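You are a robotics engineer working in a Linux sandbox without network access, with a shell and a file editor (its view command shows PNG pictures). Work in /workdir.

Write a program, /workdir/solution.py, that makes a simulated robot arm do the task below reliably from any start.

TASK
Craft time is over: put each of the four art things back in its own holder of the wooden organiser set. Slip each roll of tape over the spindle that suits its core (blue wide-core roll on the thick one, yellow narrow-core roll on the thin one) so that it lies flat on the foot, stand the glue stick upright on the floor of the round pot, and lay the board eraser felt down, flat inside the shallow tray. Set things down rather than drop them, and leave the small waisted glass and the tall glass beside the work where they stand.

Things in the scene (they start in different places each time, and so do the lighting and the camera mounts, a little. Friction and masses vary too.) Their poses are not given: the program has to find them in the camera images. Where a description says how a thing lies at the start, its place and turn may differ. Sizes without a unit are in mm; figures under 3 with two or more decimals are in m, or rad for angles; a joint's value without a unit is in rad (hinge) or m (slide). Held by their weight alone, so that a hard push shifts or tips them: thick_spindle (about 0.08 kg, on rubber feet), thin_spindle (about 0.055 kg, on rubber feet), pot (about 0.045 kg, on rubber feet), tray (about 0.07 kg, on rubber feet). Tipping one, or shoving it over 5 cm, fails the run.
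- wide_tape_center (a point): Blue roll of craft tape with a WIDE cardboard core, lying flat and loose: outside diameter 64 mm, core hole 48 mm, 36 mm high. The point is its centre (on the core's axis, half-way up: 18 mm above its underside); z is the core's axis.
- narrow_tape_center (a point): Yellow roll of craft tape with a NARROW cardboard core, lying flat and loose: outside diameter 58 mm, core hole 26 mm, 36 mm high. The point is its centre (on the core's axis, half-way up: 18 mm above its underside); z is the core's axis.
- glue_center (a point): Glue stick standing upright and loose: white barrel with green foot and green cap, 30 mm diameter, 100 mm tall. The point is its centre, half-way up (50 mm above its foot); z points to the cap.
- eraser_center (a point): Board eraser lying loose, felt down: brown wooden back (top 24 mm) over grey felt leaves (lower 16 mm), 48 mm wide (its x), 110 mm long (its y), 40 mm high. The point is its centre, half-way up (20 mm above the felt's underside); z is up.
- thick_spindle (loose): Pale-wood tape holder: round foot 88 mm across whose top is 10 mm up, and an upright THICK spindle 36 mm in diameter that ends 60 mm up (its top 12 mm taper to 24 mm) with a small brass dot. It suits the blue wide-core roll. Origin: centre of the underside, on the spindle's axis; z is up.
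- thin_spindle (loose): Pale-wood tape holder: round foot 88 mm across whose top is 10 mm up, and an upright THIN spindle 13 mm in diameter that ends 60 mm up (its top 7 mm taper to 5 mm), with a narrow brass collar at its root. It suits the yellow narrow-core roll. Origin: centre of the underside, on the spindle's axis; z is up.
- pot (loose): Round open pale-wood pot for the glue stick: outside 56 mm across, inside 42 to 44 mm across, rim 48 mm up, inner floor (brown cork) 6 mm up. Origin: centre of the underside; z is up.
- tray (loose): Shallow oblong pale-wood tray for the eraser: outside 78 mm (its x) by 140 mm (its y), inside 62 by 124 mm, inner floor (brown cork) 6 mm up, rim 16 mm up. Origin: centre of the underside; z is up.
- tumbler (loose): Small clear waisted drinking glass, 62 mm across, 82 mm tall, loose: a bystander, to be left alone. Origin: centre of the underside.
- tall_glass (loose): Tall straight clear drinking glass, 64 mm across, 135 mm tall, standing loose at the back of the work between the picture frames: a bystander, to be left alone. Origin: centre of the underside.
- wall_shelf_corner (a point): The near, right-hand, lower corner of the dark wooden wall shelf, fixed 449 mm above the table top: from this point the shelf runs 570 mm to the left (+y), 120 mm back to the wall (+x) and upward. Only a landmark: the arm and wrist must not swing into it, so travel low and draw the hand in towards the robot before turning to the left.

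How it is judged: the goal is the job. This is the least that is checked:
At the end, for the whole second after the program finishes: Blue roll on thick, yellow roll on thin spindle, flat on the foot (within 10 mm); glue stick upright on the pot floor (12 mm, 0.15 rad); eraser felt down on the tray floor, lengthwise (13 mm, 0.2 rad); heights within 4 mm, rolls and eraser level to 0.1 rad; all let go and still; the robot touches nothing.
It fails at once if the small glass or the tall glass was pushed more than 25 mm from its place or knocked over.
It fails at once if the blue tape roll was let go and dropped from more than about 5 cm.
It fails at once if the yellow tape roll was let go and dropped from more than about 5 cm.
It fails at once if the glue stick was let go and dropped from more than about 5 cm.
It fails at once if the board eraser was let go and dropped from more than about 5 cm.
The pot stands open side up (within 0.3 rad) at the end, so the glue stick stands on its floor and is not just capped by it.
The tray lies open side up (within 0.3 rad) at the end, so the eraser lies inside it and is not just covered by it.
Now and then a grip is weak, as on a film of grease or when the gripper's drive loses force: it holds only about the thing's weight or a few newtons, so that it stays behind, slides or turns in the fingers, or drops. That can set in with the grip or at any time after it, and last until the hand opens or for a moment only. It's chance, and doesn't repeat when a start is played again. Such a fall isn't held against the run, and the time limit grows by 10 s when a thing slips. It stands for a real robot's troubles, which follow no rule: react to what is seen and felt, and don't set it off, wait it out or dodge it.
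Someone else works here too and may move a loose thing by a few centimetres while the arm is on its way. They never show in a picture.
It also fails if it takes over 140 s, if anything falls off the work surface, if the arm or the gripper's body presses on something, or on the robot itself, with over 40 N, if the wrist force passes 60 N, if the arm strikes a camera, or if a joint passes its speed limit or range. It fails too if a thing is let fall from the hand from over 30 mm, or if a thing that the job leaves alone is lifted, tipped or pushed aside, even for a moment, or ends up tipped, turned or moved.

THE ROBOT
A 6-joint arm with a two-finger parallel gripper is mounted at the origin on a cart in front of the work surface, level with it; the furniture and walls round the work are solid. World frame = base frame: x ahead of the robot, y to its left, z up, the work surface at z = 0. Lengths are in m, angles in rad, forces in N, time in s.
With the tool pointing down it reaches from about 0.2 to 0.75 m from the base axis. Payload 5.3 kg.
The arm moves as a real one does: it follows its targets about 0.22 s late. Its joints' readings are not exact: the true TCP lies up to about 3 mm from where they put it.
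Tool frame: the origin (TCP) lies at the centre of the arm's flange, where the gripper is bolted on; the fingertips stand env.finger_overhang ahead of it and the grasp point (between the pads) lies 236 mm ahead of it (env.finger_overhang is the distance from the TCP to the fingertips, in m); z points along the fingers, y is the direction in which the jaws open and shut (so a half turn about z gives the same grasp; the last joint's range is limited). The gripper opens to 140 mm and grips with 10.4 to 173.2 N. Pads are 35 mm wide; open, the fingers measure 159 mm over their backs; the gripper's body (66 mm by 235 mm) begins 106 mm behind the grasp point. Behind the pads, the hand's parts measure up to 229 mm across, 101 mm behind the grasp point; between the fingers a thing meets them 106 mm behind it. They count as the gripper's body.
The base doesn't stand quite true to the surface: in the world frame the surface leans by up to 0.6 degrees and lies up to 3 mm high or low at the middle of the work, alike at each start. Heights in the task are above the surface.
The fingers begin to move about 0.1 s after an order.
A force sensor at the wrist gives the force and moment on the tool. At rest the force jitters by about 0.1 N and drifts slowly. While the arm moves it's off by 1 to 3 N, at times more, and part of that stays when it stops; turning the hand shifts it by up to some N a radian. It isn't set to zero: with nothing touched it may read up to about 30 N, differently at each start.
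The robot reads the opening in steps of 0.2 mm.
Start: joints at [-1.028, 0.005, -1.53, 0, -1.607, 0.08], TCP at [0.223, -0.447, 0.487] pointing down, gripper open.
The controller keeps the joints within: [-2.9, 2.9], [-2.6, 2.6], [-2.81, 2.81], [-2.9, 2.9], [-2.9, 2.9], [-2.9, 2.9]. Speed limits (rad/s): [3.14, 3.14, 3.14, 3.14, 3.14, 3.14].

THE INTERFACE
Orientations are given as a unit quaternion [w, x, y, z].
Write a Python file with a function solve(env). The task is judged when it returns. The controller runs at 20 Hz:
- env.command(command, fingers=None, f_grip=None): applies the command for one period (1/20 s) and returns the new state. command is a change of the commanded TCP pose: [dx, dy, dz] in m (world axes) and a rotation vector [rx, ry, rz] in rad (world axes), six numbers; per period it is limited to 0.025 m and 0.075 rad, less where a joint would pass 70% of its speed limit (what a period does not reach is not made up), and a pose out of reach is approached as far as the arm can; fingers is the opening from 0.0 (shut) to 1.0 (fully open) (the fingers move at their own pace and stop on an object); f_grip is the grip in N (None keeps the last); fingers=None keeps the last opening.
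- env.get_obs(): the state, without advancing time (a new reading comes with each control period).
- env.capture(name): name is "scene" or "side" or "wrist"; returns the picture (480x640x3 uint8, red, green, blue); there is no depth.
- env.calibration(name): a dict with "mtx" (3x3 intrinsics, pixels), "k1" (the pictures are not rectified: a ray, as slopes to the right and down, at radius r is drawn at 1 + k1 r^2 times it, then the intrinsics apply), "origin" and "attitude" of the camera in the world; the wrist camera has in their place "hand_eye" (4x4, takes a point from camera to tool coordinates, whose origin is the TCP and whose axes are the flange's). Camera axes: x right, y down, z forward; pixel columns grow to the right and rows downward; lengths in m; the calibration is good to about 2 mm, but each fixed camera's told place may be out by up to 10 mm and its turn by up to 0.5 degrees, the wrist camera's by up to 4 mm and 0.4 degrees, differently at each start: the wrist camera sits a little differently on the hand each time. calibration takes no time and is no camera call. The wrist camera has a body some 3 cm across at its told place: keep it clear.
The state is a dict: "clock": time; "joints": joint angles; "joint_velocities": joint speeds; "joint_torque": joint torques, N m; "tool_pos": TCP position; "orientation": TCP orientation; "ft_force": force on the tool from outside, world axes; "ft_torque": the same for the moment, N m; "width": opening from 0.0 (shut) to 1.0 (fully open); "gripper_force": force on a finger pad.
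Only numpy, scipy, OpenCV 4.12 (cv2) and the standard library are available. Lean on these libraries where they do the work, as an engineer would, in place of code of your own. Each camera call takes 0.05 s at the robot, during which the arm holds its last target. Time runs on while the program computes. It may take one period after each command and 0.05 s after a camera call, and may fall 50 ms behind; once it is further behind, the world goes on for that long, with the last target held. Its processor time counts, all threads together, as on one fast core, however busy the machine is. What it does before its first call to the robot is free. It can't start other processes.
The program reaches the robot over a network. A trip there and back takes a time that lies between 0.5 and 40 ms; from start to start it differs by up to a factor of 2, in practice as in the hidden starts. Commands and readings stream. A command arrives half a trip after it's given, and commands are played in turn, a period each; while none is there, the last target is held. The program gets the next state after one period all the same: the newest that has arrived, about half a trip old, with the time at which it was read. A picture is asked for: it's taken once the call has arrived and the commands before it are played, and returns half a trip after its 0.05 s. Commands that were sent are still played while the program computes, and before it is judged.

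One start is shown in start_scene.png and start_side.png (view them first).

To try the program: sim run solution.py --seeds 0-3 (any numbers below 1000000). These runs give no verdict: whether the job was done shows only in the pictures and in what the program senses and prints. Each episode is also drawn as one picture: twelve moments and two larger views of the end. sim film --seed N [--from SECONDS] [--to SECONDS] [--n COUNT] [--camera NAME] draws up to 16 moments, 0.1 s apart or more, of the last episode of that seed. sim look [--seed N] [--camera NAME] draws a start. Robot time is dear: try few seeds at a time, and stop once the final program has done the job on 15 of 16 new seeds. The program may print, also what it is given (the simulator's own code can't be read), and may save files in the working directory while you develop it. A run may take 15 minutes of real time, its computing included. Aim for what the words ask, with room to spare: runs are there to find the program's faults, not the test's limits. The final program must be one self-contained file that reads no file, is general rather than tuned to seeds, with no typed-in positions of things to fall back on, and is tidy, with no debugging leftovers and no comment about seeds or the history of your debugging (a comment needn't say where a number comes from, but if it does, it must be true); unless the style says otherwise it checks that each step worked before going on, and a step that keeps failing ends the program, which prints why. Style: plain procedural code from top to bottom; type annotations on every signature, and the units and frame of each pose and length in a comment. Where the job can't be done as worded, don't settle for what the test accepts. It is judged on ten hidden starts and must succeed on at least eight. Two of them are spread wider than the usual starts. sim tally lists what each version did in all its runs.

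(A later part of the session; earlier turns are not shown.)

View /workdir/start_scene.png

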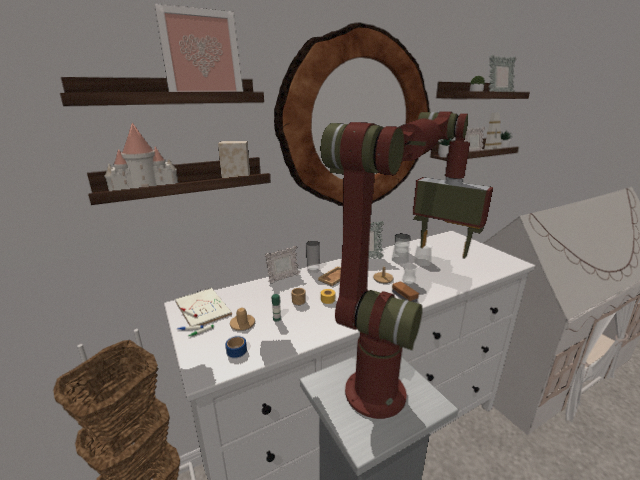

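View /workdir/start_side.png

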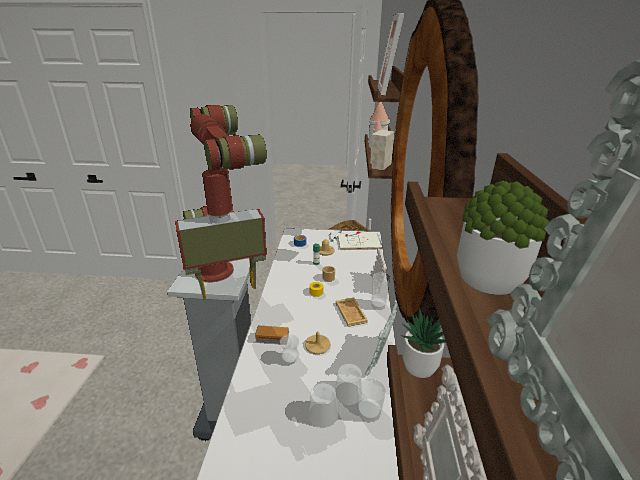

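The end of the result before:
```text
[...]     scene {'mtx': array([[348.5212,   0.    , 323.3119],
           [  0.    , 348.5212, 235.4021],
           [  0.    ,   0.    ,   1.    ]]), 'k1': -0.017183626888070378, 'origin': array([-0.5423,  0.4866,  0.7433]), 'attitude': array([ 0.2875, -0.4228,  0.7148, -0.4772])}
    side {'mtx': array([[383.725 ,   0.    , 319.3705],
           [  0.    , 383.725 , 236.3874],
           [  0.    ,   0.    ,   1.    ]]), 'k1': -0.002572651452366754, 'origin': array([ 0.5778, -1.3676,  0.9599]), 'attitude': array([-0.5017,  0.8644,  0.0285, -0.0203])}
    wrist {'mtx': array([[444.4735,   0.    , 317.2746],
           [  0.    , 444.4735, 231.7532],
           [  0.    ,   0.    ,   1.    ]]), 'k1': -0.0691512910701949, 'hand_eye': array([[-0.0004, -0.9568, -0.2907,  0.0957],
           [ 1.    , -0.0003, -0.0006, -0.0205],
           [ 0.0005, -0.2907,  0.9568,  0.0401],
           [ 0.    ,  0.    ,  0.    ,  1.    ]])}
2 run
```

```bash
cd /workdir; cat > dev/p1.py <<'E'
import numpy as np, cv2, pickle
from scipy.spatial.transform import Rotation as Rot
np.set_printoptions(precision=4,suppress=True)
def down(yaw): return Rot.from_euler('z',yaw)*Rot.from_euler('x',np.pi)
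def solve(env):
    o=env.get_obs(); 
    data={'cal':{n:env.calibration(n) for n in ("scene","side","wrist")},'shots':[],'log':[]}
    data['scene']=env.capture('scene'); data['side']=env.capture('side')
    p=o['tool_pos'].copy(); R=Rot.from_quat(o['orientation'],scalar_first=True)
    def go(pt,Rt,v=0.3):
        nonlocal p,R
        rv=(Rt*R.inv()).as_rotvec(); d=np.array(pt)-p
        n=int(max(np.linalg.norm(d)/v*1.5,np.linalg.norm(rv)/0.8*1.5,0.3)*20)
        s=np.linspace(0,1,n+1); s=3*s**2-2*s**3
        for k in np.diff(s): data['log'].append(env.command(np.r_[d*k,rv*k]))
        for k in range(12): data['log'].append(env.command(np.zeros(6)))
        p=np.array(pt,float);R=Rt
        o=env.get_obs(); print(o['clock'],o['tool_pos']-p,o['joints'],o['ft_force'])
        data['shots'].append((o,env.capture('wrist'),env.capture('scene'),env.capture('side')))
    for y in (-0.35,-0.17,0,0.17,0.35):
        go([0.40,y,0.52],down(0))
    pickle.dump(data,open('/workdir/dev/d_%d.pkl'%int(abs(data['cal']['side']['origin'][0])*1e5),'wb'))
E
cat > dev/g.py <<'E'
import numpy as np
from scipy.spatial.transform import Rotation as Rot
def ray(u,v,f,c,q):
    return Rot.from_quat(q,scalar_first=True).apply([(u-c[0])/f,(v-c[1])/f,1])
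o=np.array([-0.5602,0.4671,0.7444]);q=[0.2866,-0.4064,0.7251,-0.4763]
for name,u,v,z in [('FL',150+92/2.5,200+492/2.5,0),('BL',150+32/2.5,200+265/2.5,0),('BR',150+750/2.5,200+65/2.5,0),('tall',150+394/2.5,200+195/2.5,0),('tumb',150+697/2.5,200+183/2.5,0),('glue',150+158/2.5,200+348/2.5,0),('shelf',270,184,.449)]:
    d=ray(u,v,348.5,(323.3,235.4),q); print(name,o+d*(z-o[2])/d[2])
E
python3 dev/g.py
```

```text
FL [0.23605853 0.44843373 0.        ]
BL [0.74053002 0.44449262 0.        ]
BR [ 0.71144865 -1.1075768   0.        ]
tall [ 0.62657419 -0.1249479   0.        ]
tumb [ 0.3734067  -0.58778914  0.        ]
glue [0.43707561 0.32807024 0.        ]
shelf [0.57409109 0.02923819 0.449     ]
```

```bash
cd /workdir; python3 - <<'E'
s=open('dev/p1.py').read()
s=s.replace("""    for y in (-0.35,-0.17,0,0.17,0.35):
        go([0.40,y,0.52],down(0))""","""    T=Rot.from_euler('y',-0.36)
    for y in (-0.50,-0.33,-0.16,0.02,0.2):
        go([0.37,y,0.50],T*down(0))
    go([0.42,0.1,0.42],down(0))
    go([0.42,0.1,0.42],down(0.8))
    go([0.42,-0.1,0.42],down(-1.2))
    for f in (0.6,0.3,0.0):
        for k in range(25): data['log'].append(env.command(np.zeros(6),fingers=f,f_grip=30))
        data['shots'].append((env.get_obs(),env.capture('wrist'),None,None))
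    print([(round(l['width'],3),round(l['gripper_force'],1)) for l in data['log'][-75:]])""")
open('dev/p1.py','w').write(s)
E
sim run dev/p1.py --seeds 0; ls dev
```

```text
seed 0: ran (23.01 s)
  peaks (forces smoothed over 0.04 s; joint_speed as a share of its limit): {'wrist_N': 2.15, 'joint_speed': 0.29}
  printed:
    2.8583 [-0.0001 -0.      0.0005] [-0.9572  0.2259 -1.2519  0.2946 -1.4547 -0.9604] [-2.9382  2.4144 -9.1416]
    4.4833 [ 0.0002 -0.0004  0.0004] [-0.7382 -0.1195 -1.6174  0.2451 -1.3772 -0.753 ] [-2.8673  2.4079 -9.3058]
    6.1 [ 0.     -0.0003  0.0004] [-0.3676 -0.3893 -1.8453  0.1303 -1.3488 -0.3743] [-2.7705  2.6268 -8.9779]
    7.7667 [ 0.     -0.0003  0.0007] [ 0.1947 -0.4928 -1.9349 -0.0704 -1.3441  0.1987] [-2.5276  2.3803 -9.2008]
    9.4417 [-0.     -0.0004  0.0003] [ 0.6837 -0.3377 -1.8483 -0.2307 -1.3517  0.7026] [-2.9922  2.3689 -8.6885]
    10.8583 [-0.0001  0.0003  0.0009] [ 0.3281 -0.1652 -1.8216 -0.0016 -1.4832  0.3276] [-3.2305  2.3622 -7.2921]
    13.0833 [-0.     -0.0001  0.0005] [ 0.3264 -0.1645 -1.8216  0.0003 -1.4835 -0.4734] [-4.2348 -1.8501 -7.2426]
    17.6 [-0.      0.0002  0.0004] [-0.1405 -0.1641 -1.8215  0.0004 -1.4843  1.0594] [ 2.6963  4.0759 -7.8982]
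    [(1.0, 0.0), (1.0, 0.0), (0.965, 0.0), (0.883, 0.0), (0.786, 0.0), (0.684, 0.0), (0.629, 0.0), (0.61, 0.0), (0.604, 0.0), (0.601, 0.0), (0.6, 0.0), (0.6, 0.0), (0.6, 0.0), (0.6, 0.0), (0.6, 0.0), (0.6, 0.0), (0.6, 0.0), (0.6, 0.0), (0.6, 0.0), (0.6, 0.0), (0.6, 0.0), (0.6, 0.0), (0.6, 0.0), (0.6, 0.0), (0.6, 0.0), (0.6, 0.0), (0.6, 0.0), (0.565, 0.0), (0.484, 0.0), (0.385, 0.0), (0.331, 0.0), (0.311, 0.0), (0.303, 0.0), (0.302, 0.0), (0.301, 0.0), (0.301, 0.0), (0.301, 0.0), (0.301, 0.0), (0.301, 0.0), (0.301, 0.0), (0.301, 0.0), (0.301, 0.0), (0.301, 0.0), (0.301, 0.0), (0.301, 0.0), (0.301, 0.0), (0.301, 0.0), (0.301, 0.0), (0.301, 0.0), (0.301, 0.0), (0.301, 0.0), (0.301, 0.0), (0.266, 0.0), (0.183, 0.0), (0.086, 0.0), (0.03, 0.0), (0.01, 0.0), (0.004, 0.0), (0.004, 0.0), (0.004, 0.0), (0.004, 0.0), (0.004, 0.0), (0.004, 0.0), (0.004, 0.0), (0.004, 0.0), (0.004, 0.0), (0.004, 0.0), (0.004, 0.0), (0.004, 0.0), (0.004, 0.0), (0.004, 0.0), (0.004, 0.0), (0.004, 0.0), (0.004, 0.0), (0.004, 0.0)]
seed 0 drawn, picture: /workdir/pics/film_3_0.png
1 run
d_56027.pkl
g.py
p0.py
p1.py
```

```bash
cd /workdir; python3 -c "
import cv2,numpy as np,pickle
d=pickle.load(open('dev/d_56027.pkl','rb'))
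ims=[s[1][...,::-1] for s in d['shots']]+[d['shots'][4][3][...,::-1]]
cv2.imwrite('m.png',np.vstack([np.hstack(ims[i:i+3]) for i in (0,3)]))
cv2.imwrite('m2.png',np.vstack([np.hstack(ims[i:i+3]) for i in (6,9)]))"
```

View /workdir/m.png

View /workdir/m2.png

View /workdir/pics/film_3_0.png

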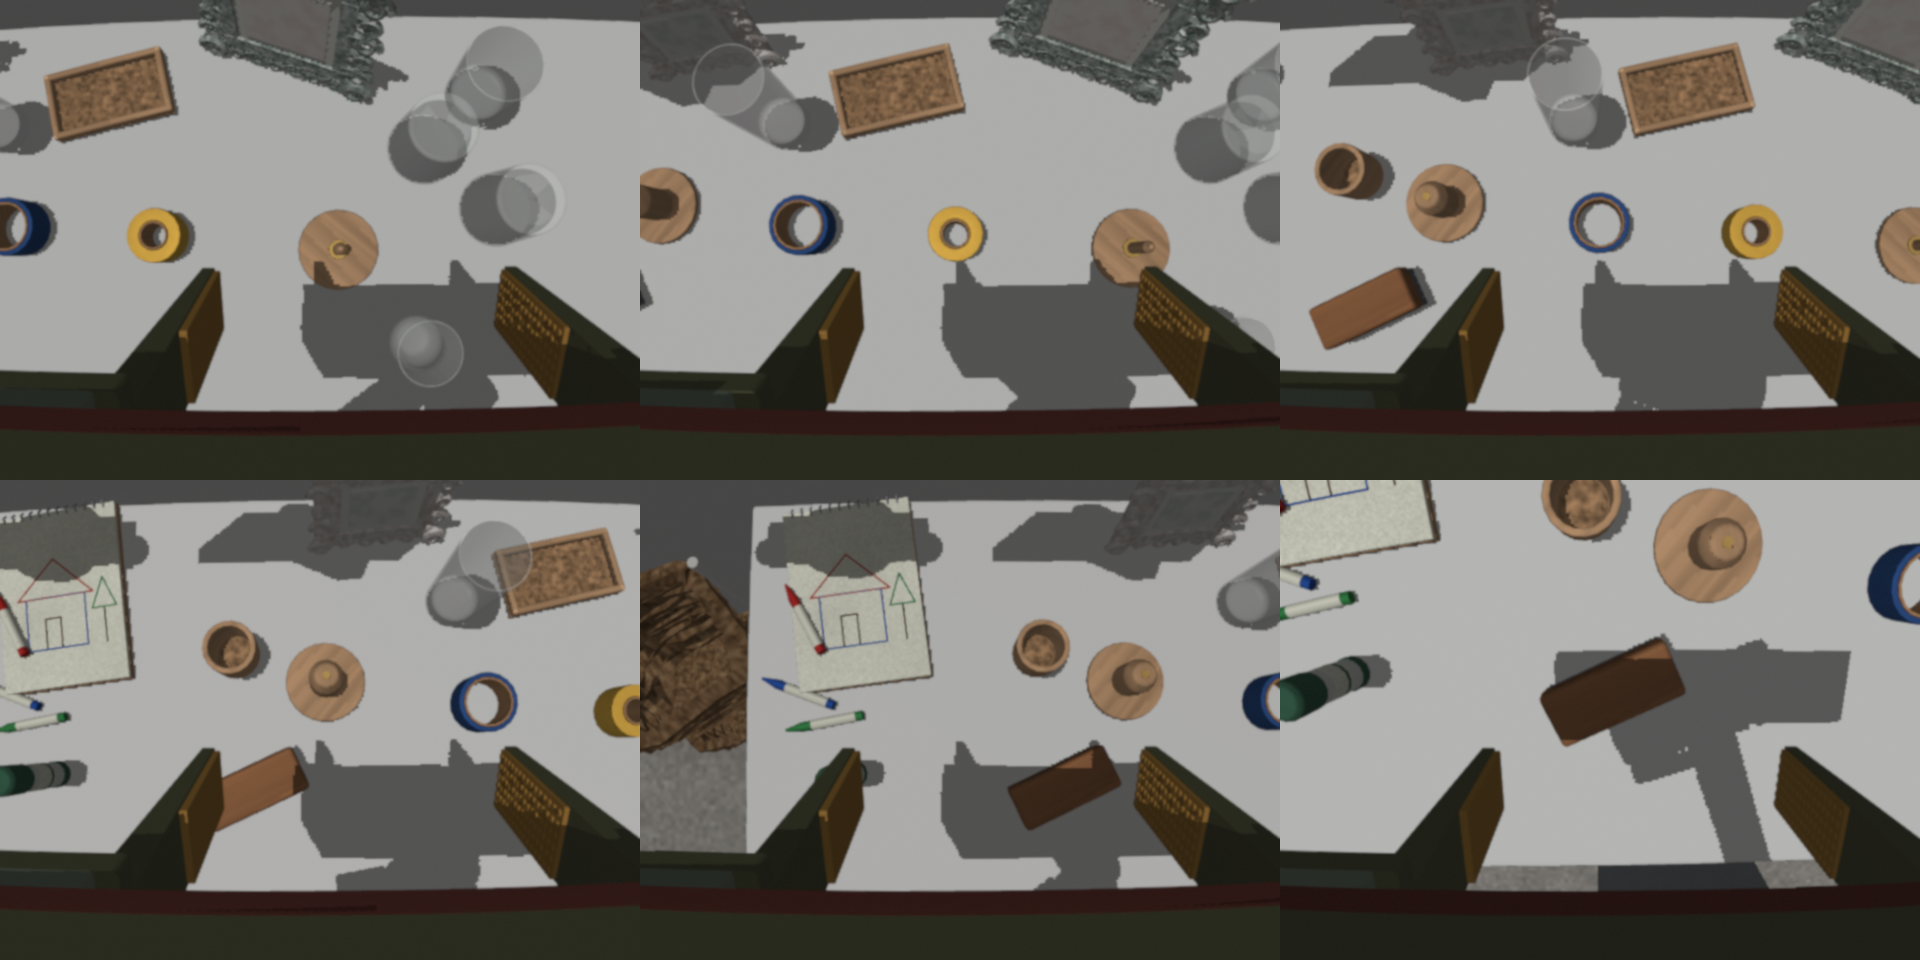

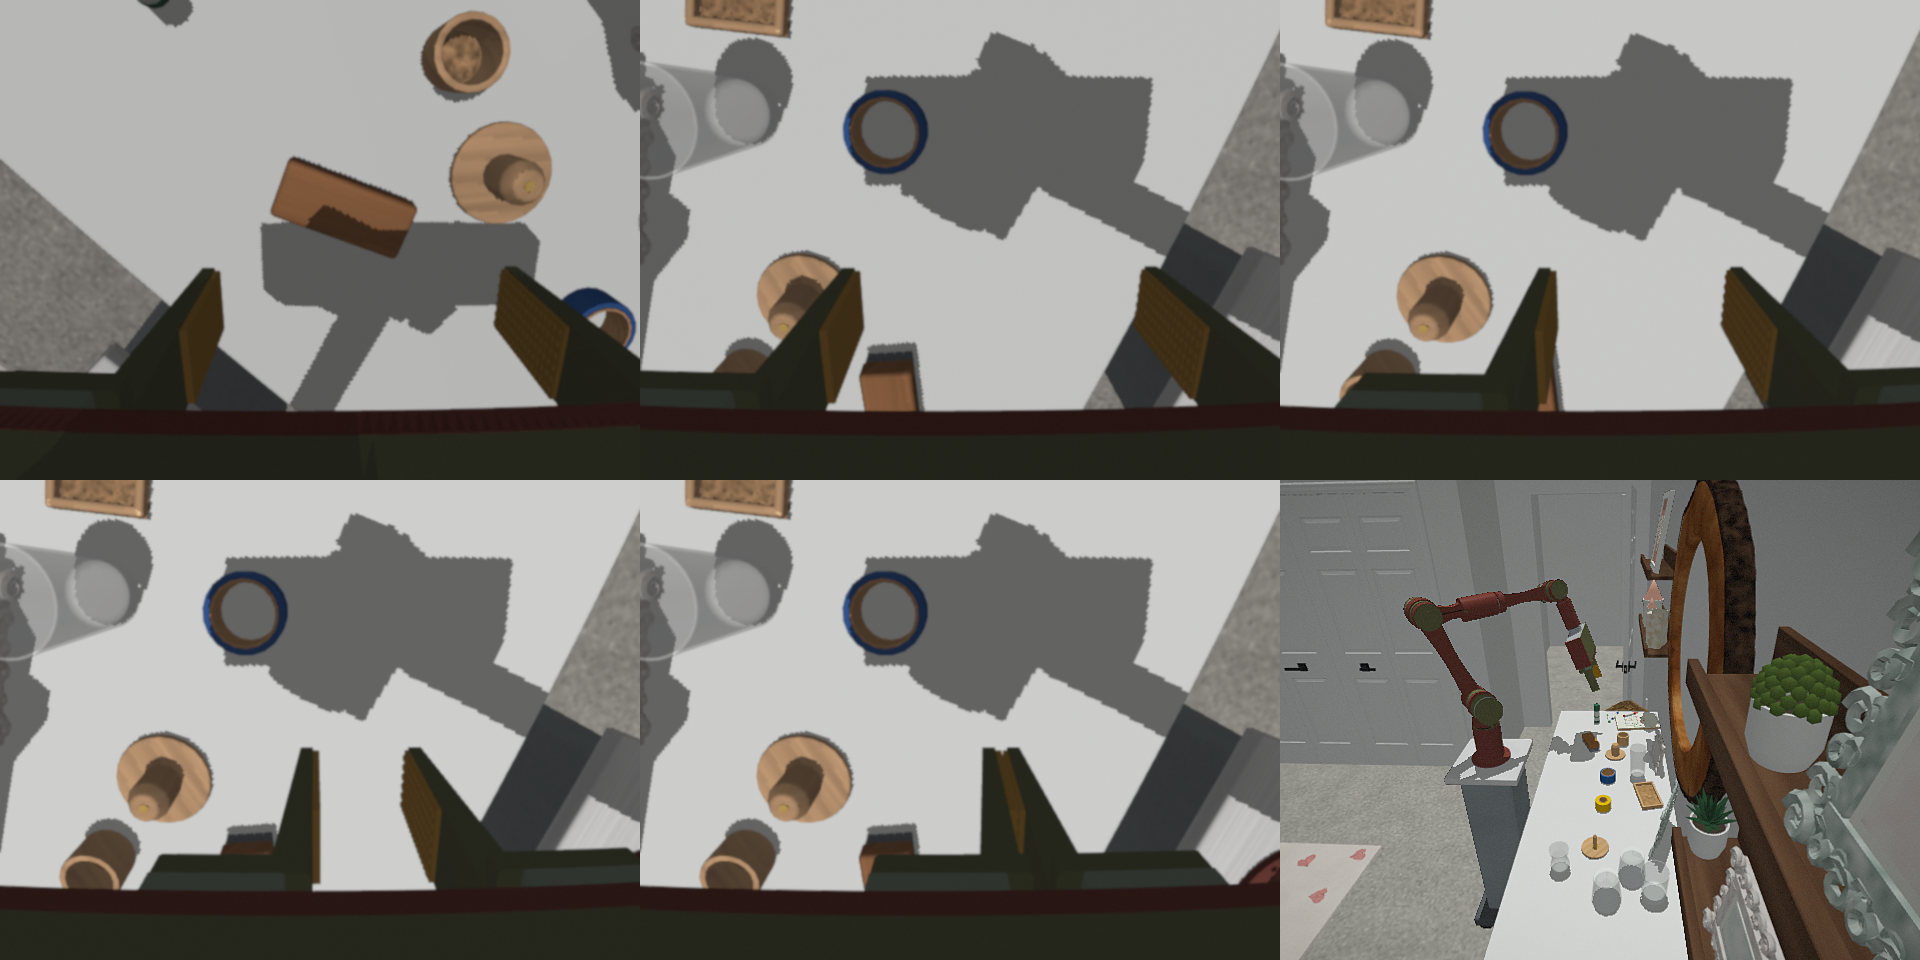

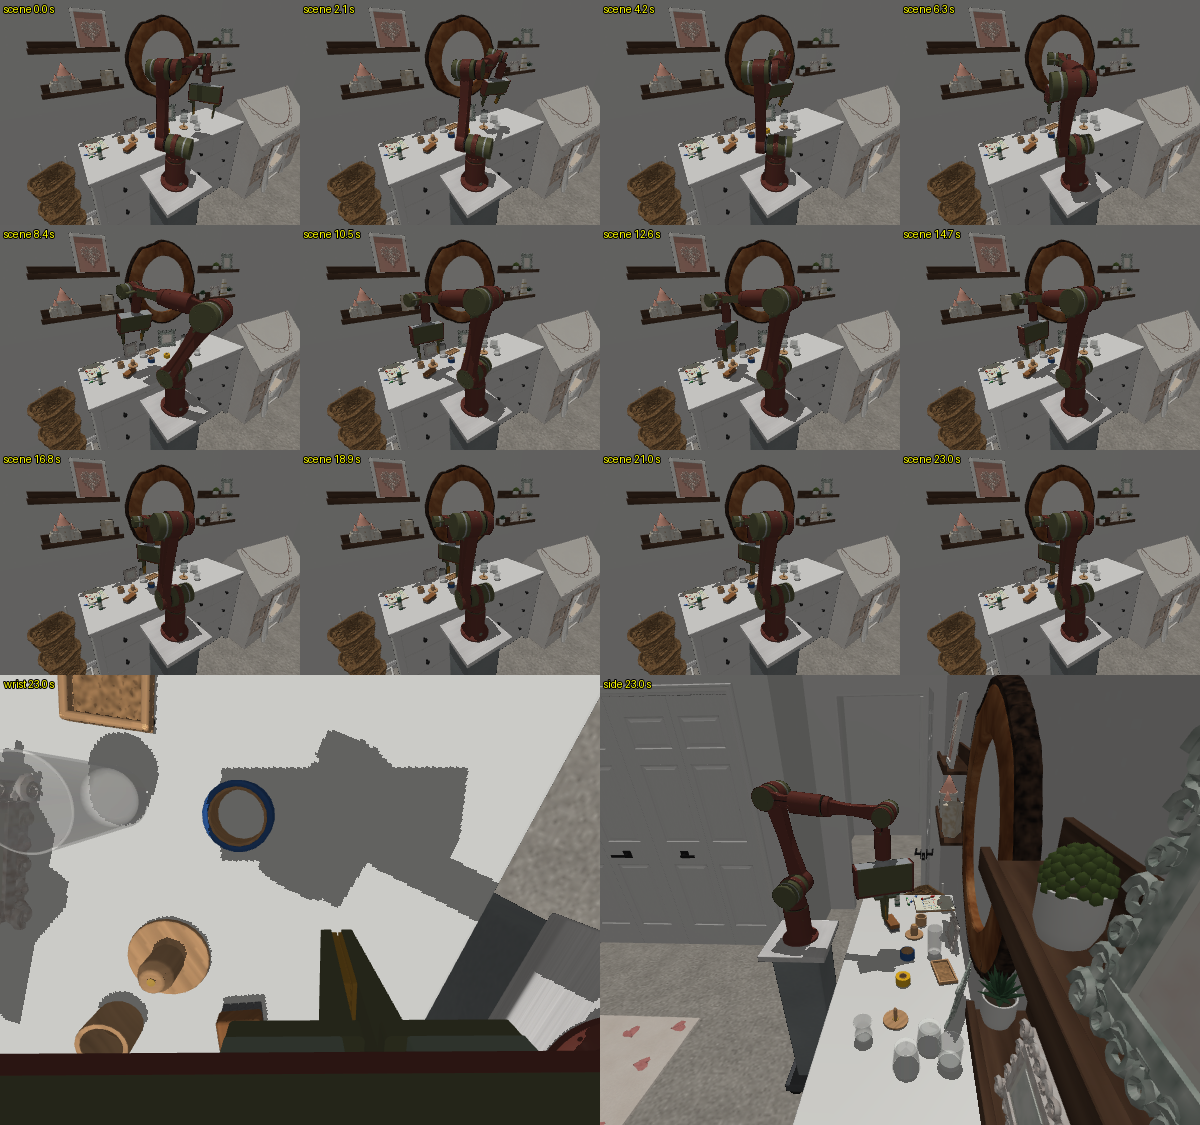

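```bash
cd /workdir; for s in $(seq 4 27); do sim look --seed $s --camera side; done > looks.txt; python3 -c "
import cv2,numpy as np
f=[l.split()[1] for l in open('looks.txt')]
ims=[cv2.resize(cv2.imread(i)[205:435,225:425],None,fx=1.6,fy=1.6,interpolation=cv2.INTER_CUBIC) for i in f]
for k,i in enumerate(ims): cv2.putText(i,str(k+4),(5,25),0,.8,(0,0,255),2)
cv2.imwrite('m.png',np.vstack([np.hstack(ims[i:i+6]) for i in (0,6,12,18)]))"
cat > dev/cam.py <<'E'
import numpy as np, cv2
from scipy.spatial.transform import Rotation as Rot
def wcam(cal,o):
    R=Rot.from_quat(o['orientation'],scalar_first=True).as_matrix(); H=np.array(cal['hand_eye'])
    return cal['mtx'],cal['k1'],R@H[:3,:3],o['tool_pos']+R@H[:3,3]
def fcam(cal): return cal['mtx'],cal['k1'],Rot.from_quat(cal['attitude'],scalar_first=True).as_matrix(),cal['origin']
def proj(c,P):
    K,k,R,t=c; q=(np.asarray(P)-t)@R; s=q[...,:2]/q[...,2:]; s=s*(1+k*(s**2).sum(-1,keepdims=True)); return s*K[0,0]+K[:2,2]
def ray(c,uv):
    K,k,R,t=c; d=(np.array(uv,float)-K[:2,2])/K[0,0]; s=d
    for _ in range(8): s=d/(1+k*(s@s))
    v=R@np.r_[s,1]; return v/np.linalg.norm(v)
def tri(*a):
    A=0;b=0
    for c,uv in a:
        v=ray(c,uv);M=np.eye(3)-np.outer(v,v);A=A+M;b=b+M@c[3]
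    return np.linalg.solve(A,b)
def onz(c,uv,z):
    v=ray(c,uv);return c[3]+v*(z-c[3][2])/v[2]
E
python3 -c "
import sys;sys.path.insert(0,'dev')
from cam import *
import pickle
d=pickle.load(open('dev/d_56027.pkl','rb'))
a=cv2.resize(d['scene'][0:330,150:560,::-1],None,fx=3,fy=3,interpolation=cv2.INTER_CUBIC)
a2=cv2.resize(d['shots'][4][2][0:330,150:560,::-1],None,fx=3,fy=3,interpolation=cv2.INTER_CUBIC)
b=cv2.resize(d['side'][100:430,290:500,::-1],None,fx=3,fy=3,interpolation=cv2.INTER_CUBIC)
cv2.imwrite('m2.png',np.clip(np.hstack([a,b])*1.4,0,255).astype('uint8'))
"
```

View /workdir/m.png

View /workdir/m2.png

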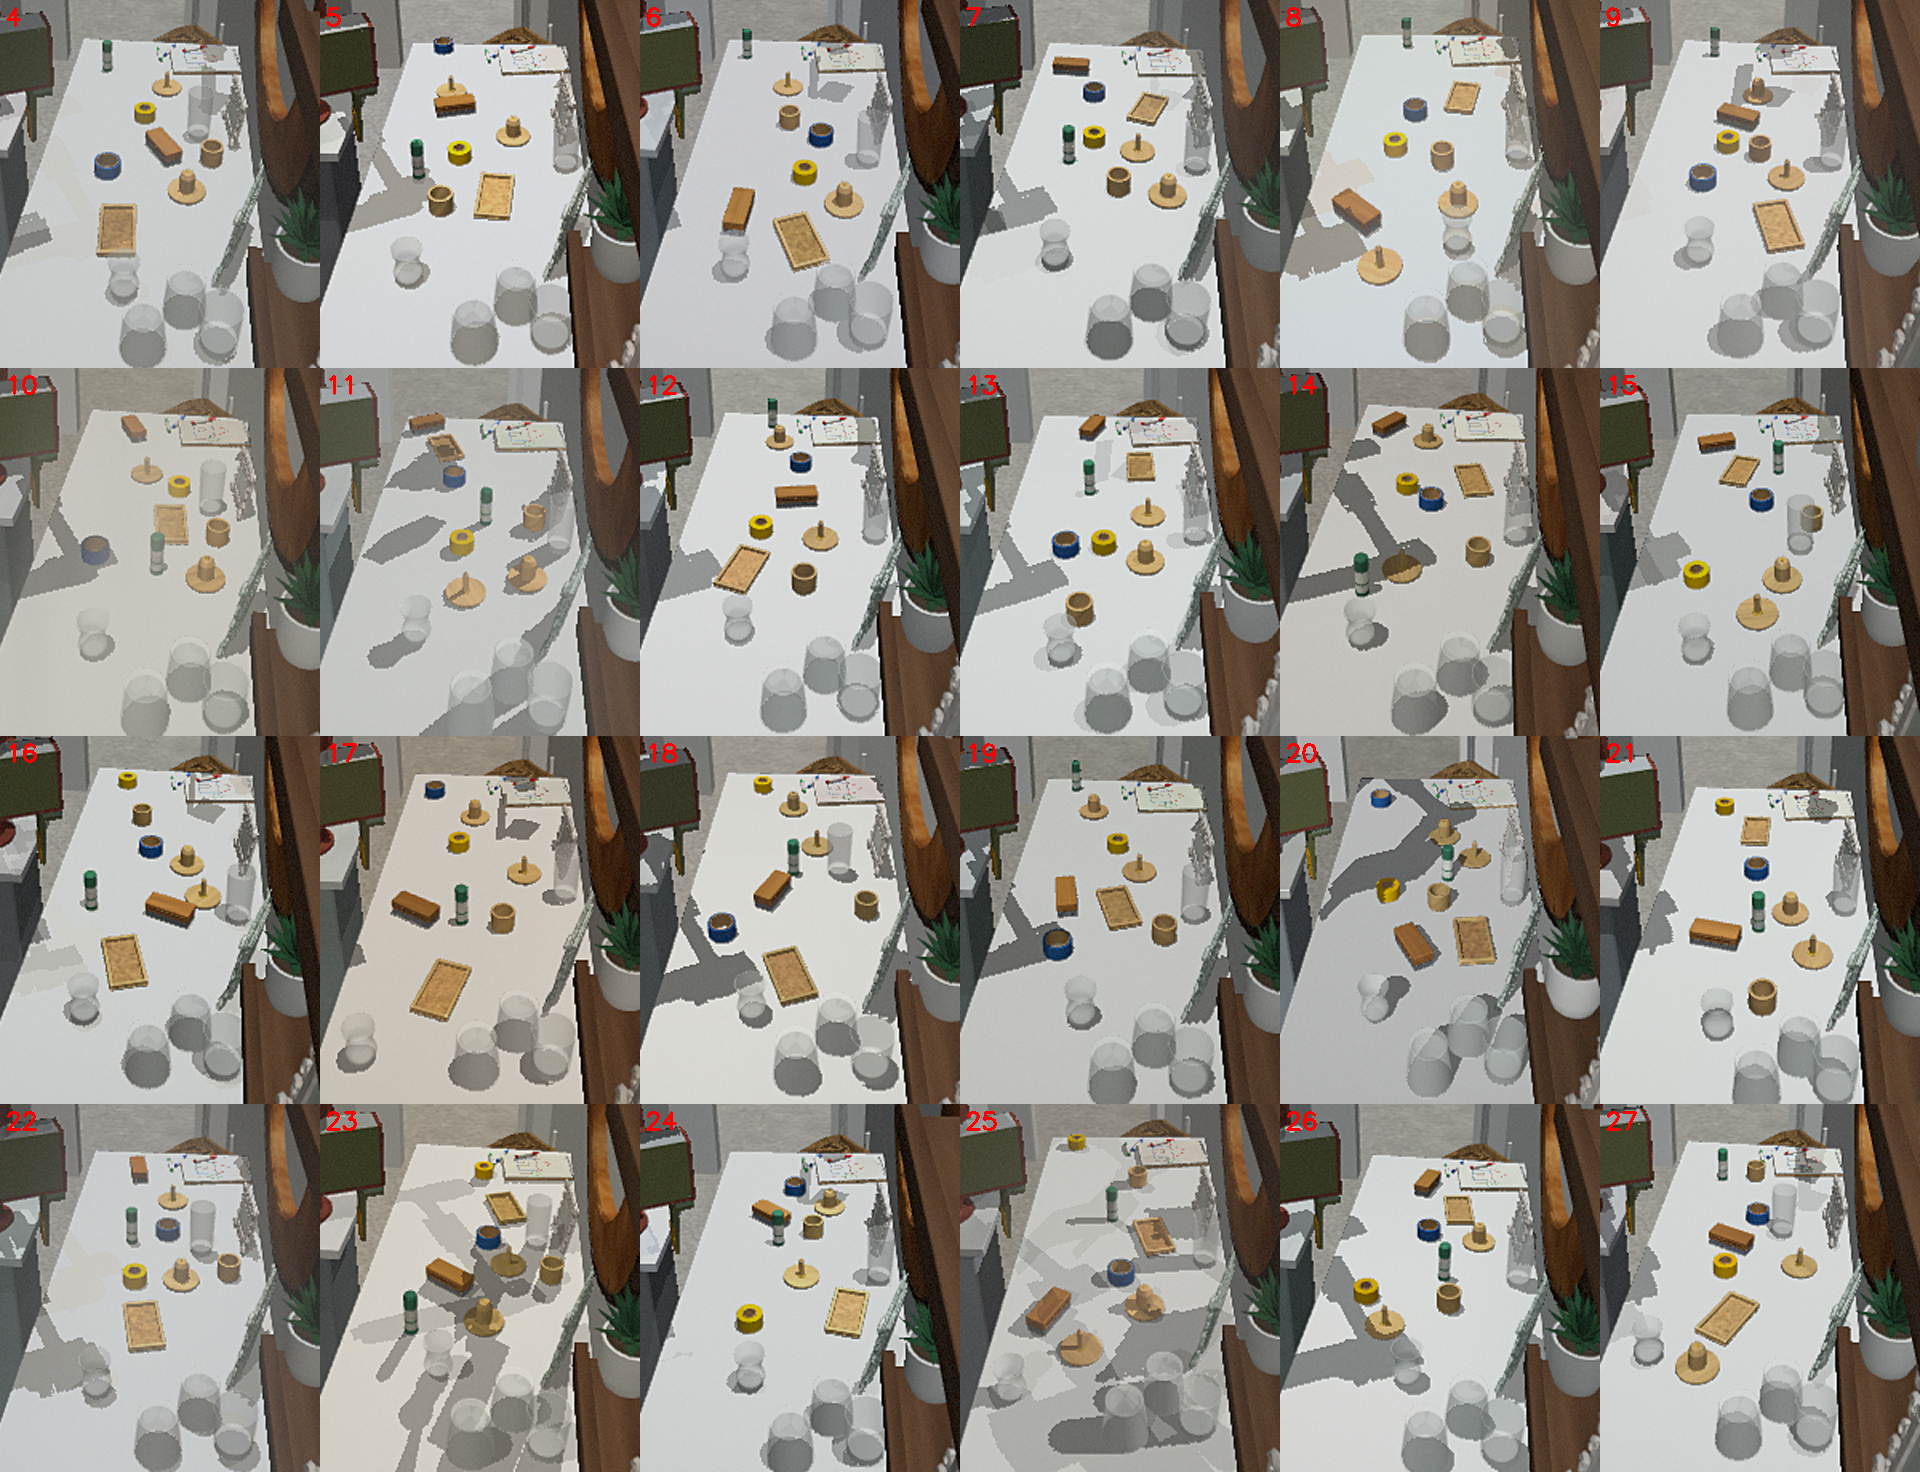

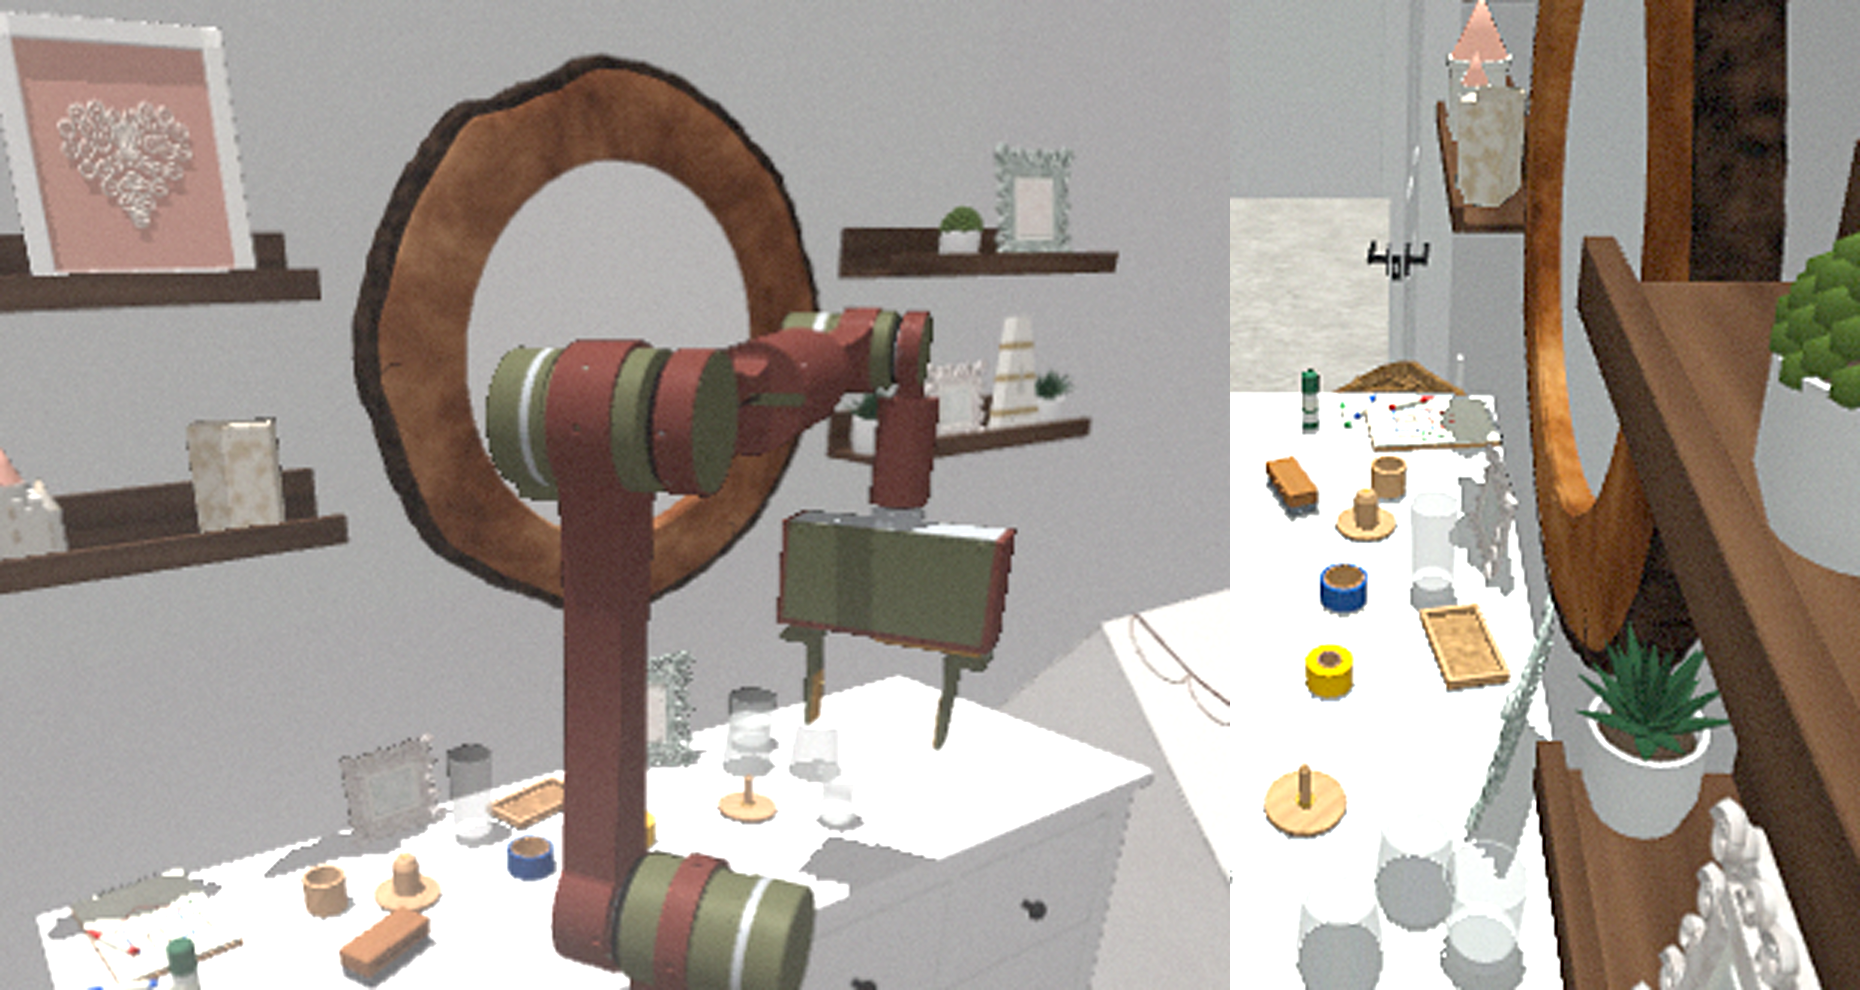

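```bash
cd /workdir; cat > dev/g.py <<'E'
from cam import *
import pickle
np.set_printoptions(precision=3,suppress=True)
d=pickle.load(open('dev/d_56027.pkl','rb'))
sc=fcam(d['cal']['scene']);sd=fcam(d['cal']['side'])
S=lambda u,v:(sc,(150+(u-1)/3,(v-1)/3)); D=lambda u,v:(sd,(290+(u-1231)/3,100+(v-1)/3))
print('shelf',tri(S(347,541),D(1452,232)))
print('r shelf low',tri(S(830,440),D(1537,742)))
print('r shelf up',tri(S(840,252),D(1585,237)))
W=[wcam(d['cal']['wrist'],s[0]) for s in d['shots']]
print('table back',onz(W[1],(320,15),0),onz(W[4],(115,27),0))
print('green frame bottom',onz(W[0],(200,42),0),onz(W[0],(368,102),0),onz(W[0],(385,90),0))
print('grey frame bottom',onz(W[3],(308,68),0),onz(W[3],(440,55),0))
print('grey top',tri(S(430,740),D(1500,470)))
def onx(c,x):
    v=ray(*c);return c[0][3]+v*(x-c[0][3][0])/v[0]
print('grey tops',onx(S(430,738),.71),onx(S(342,757),.72))
print('green top',onx(S(692,652),.70),onx(S(692,652),.67), onx(D(1550,600),.72))
for x in (.70,.72,.74): print('mirror',x,onx(S(600,607),x),onx(S(380,360),x),onx(S(600,70),x),onx(D(1590,650),x),onx(D(1532,300),x))
print('glasses',onz(W[0],(427,147),0),onz(W[0],(483,97),0),onz(W[0],(498,207),0))
print('glass tops',tri((W[0],(445,127)),(W[1],(620,127))), onz(W[0],(503,63),.11))
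print('tall top',tri((W[1],(88,79)),(W[2],(285,74)),(W[3],(495,76))),'tumbler',onz(W[0],(431,353),.082))
print('pens',onz(W[4],(225,236),0.01),onz(W[4],(148,250),.01),onz(W[4],(123,200),.01),'pad',onz(W[4],(292,195),.01),onz(W[4],(268,18),.01))
print('tray',onz(W[1],(257,90),.016))
H=np.array(d['cal']['wrist']['hand_eye']); c=(W[0][0],W[0][1],H[:3,:3],H[:3,3])
print(proj(c,[[.0175,-.07,.248],[.0175,.07,.248],[-.0175,-.07,.248],[-.0175,.07,.248],[0,0,.236],[.033,0,.13]]))
cv2.imwrite('m.png',np.vstack([cv2.resize(np.clip(d['shots'][i][1][240:420,160:600,::-1]*2.,0,255).astype('uint8'),None,fx=3,fy=3,interpolation=cv2.INTER_CUBIC) for i in (7,9)]))
E
PYTHONPATH=dev python3 dev/g.py
```

View /workdir/m.png

```text
Traceback (most recent call last):
  File "/workdir/dev/g.py", line 1, in <module>
    from cam import *
  File "/workdir/dev/cam.py", line 1, in <module>
    import numpy as np, cv2
ModuleNotFoundError: No module named 'cv2'
```

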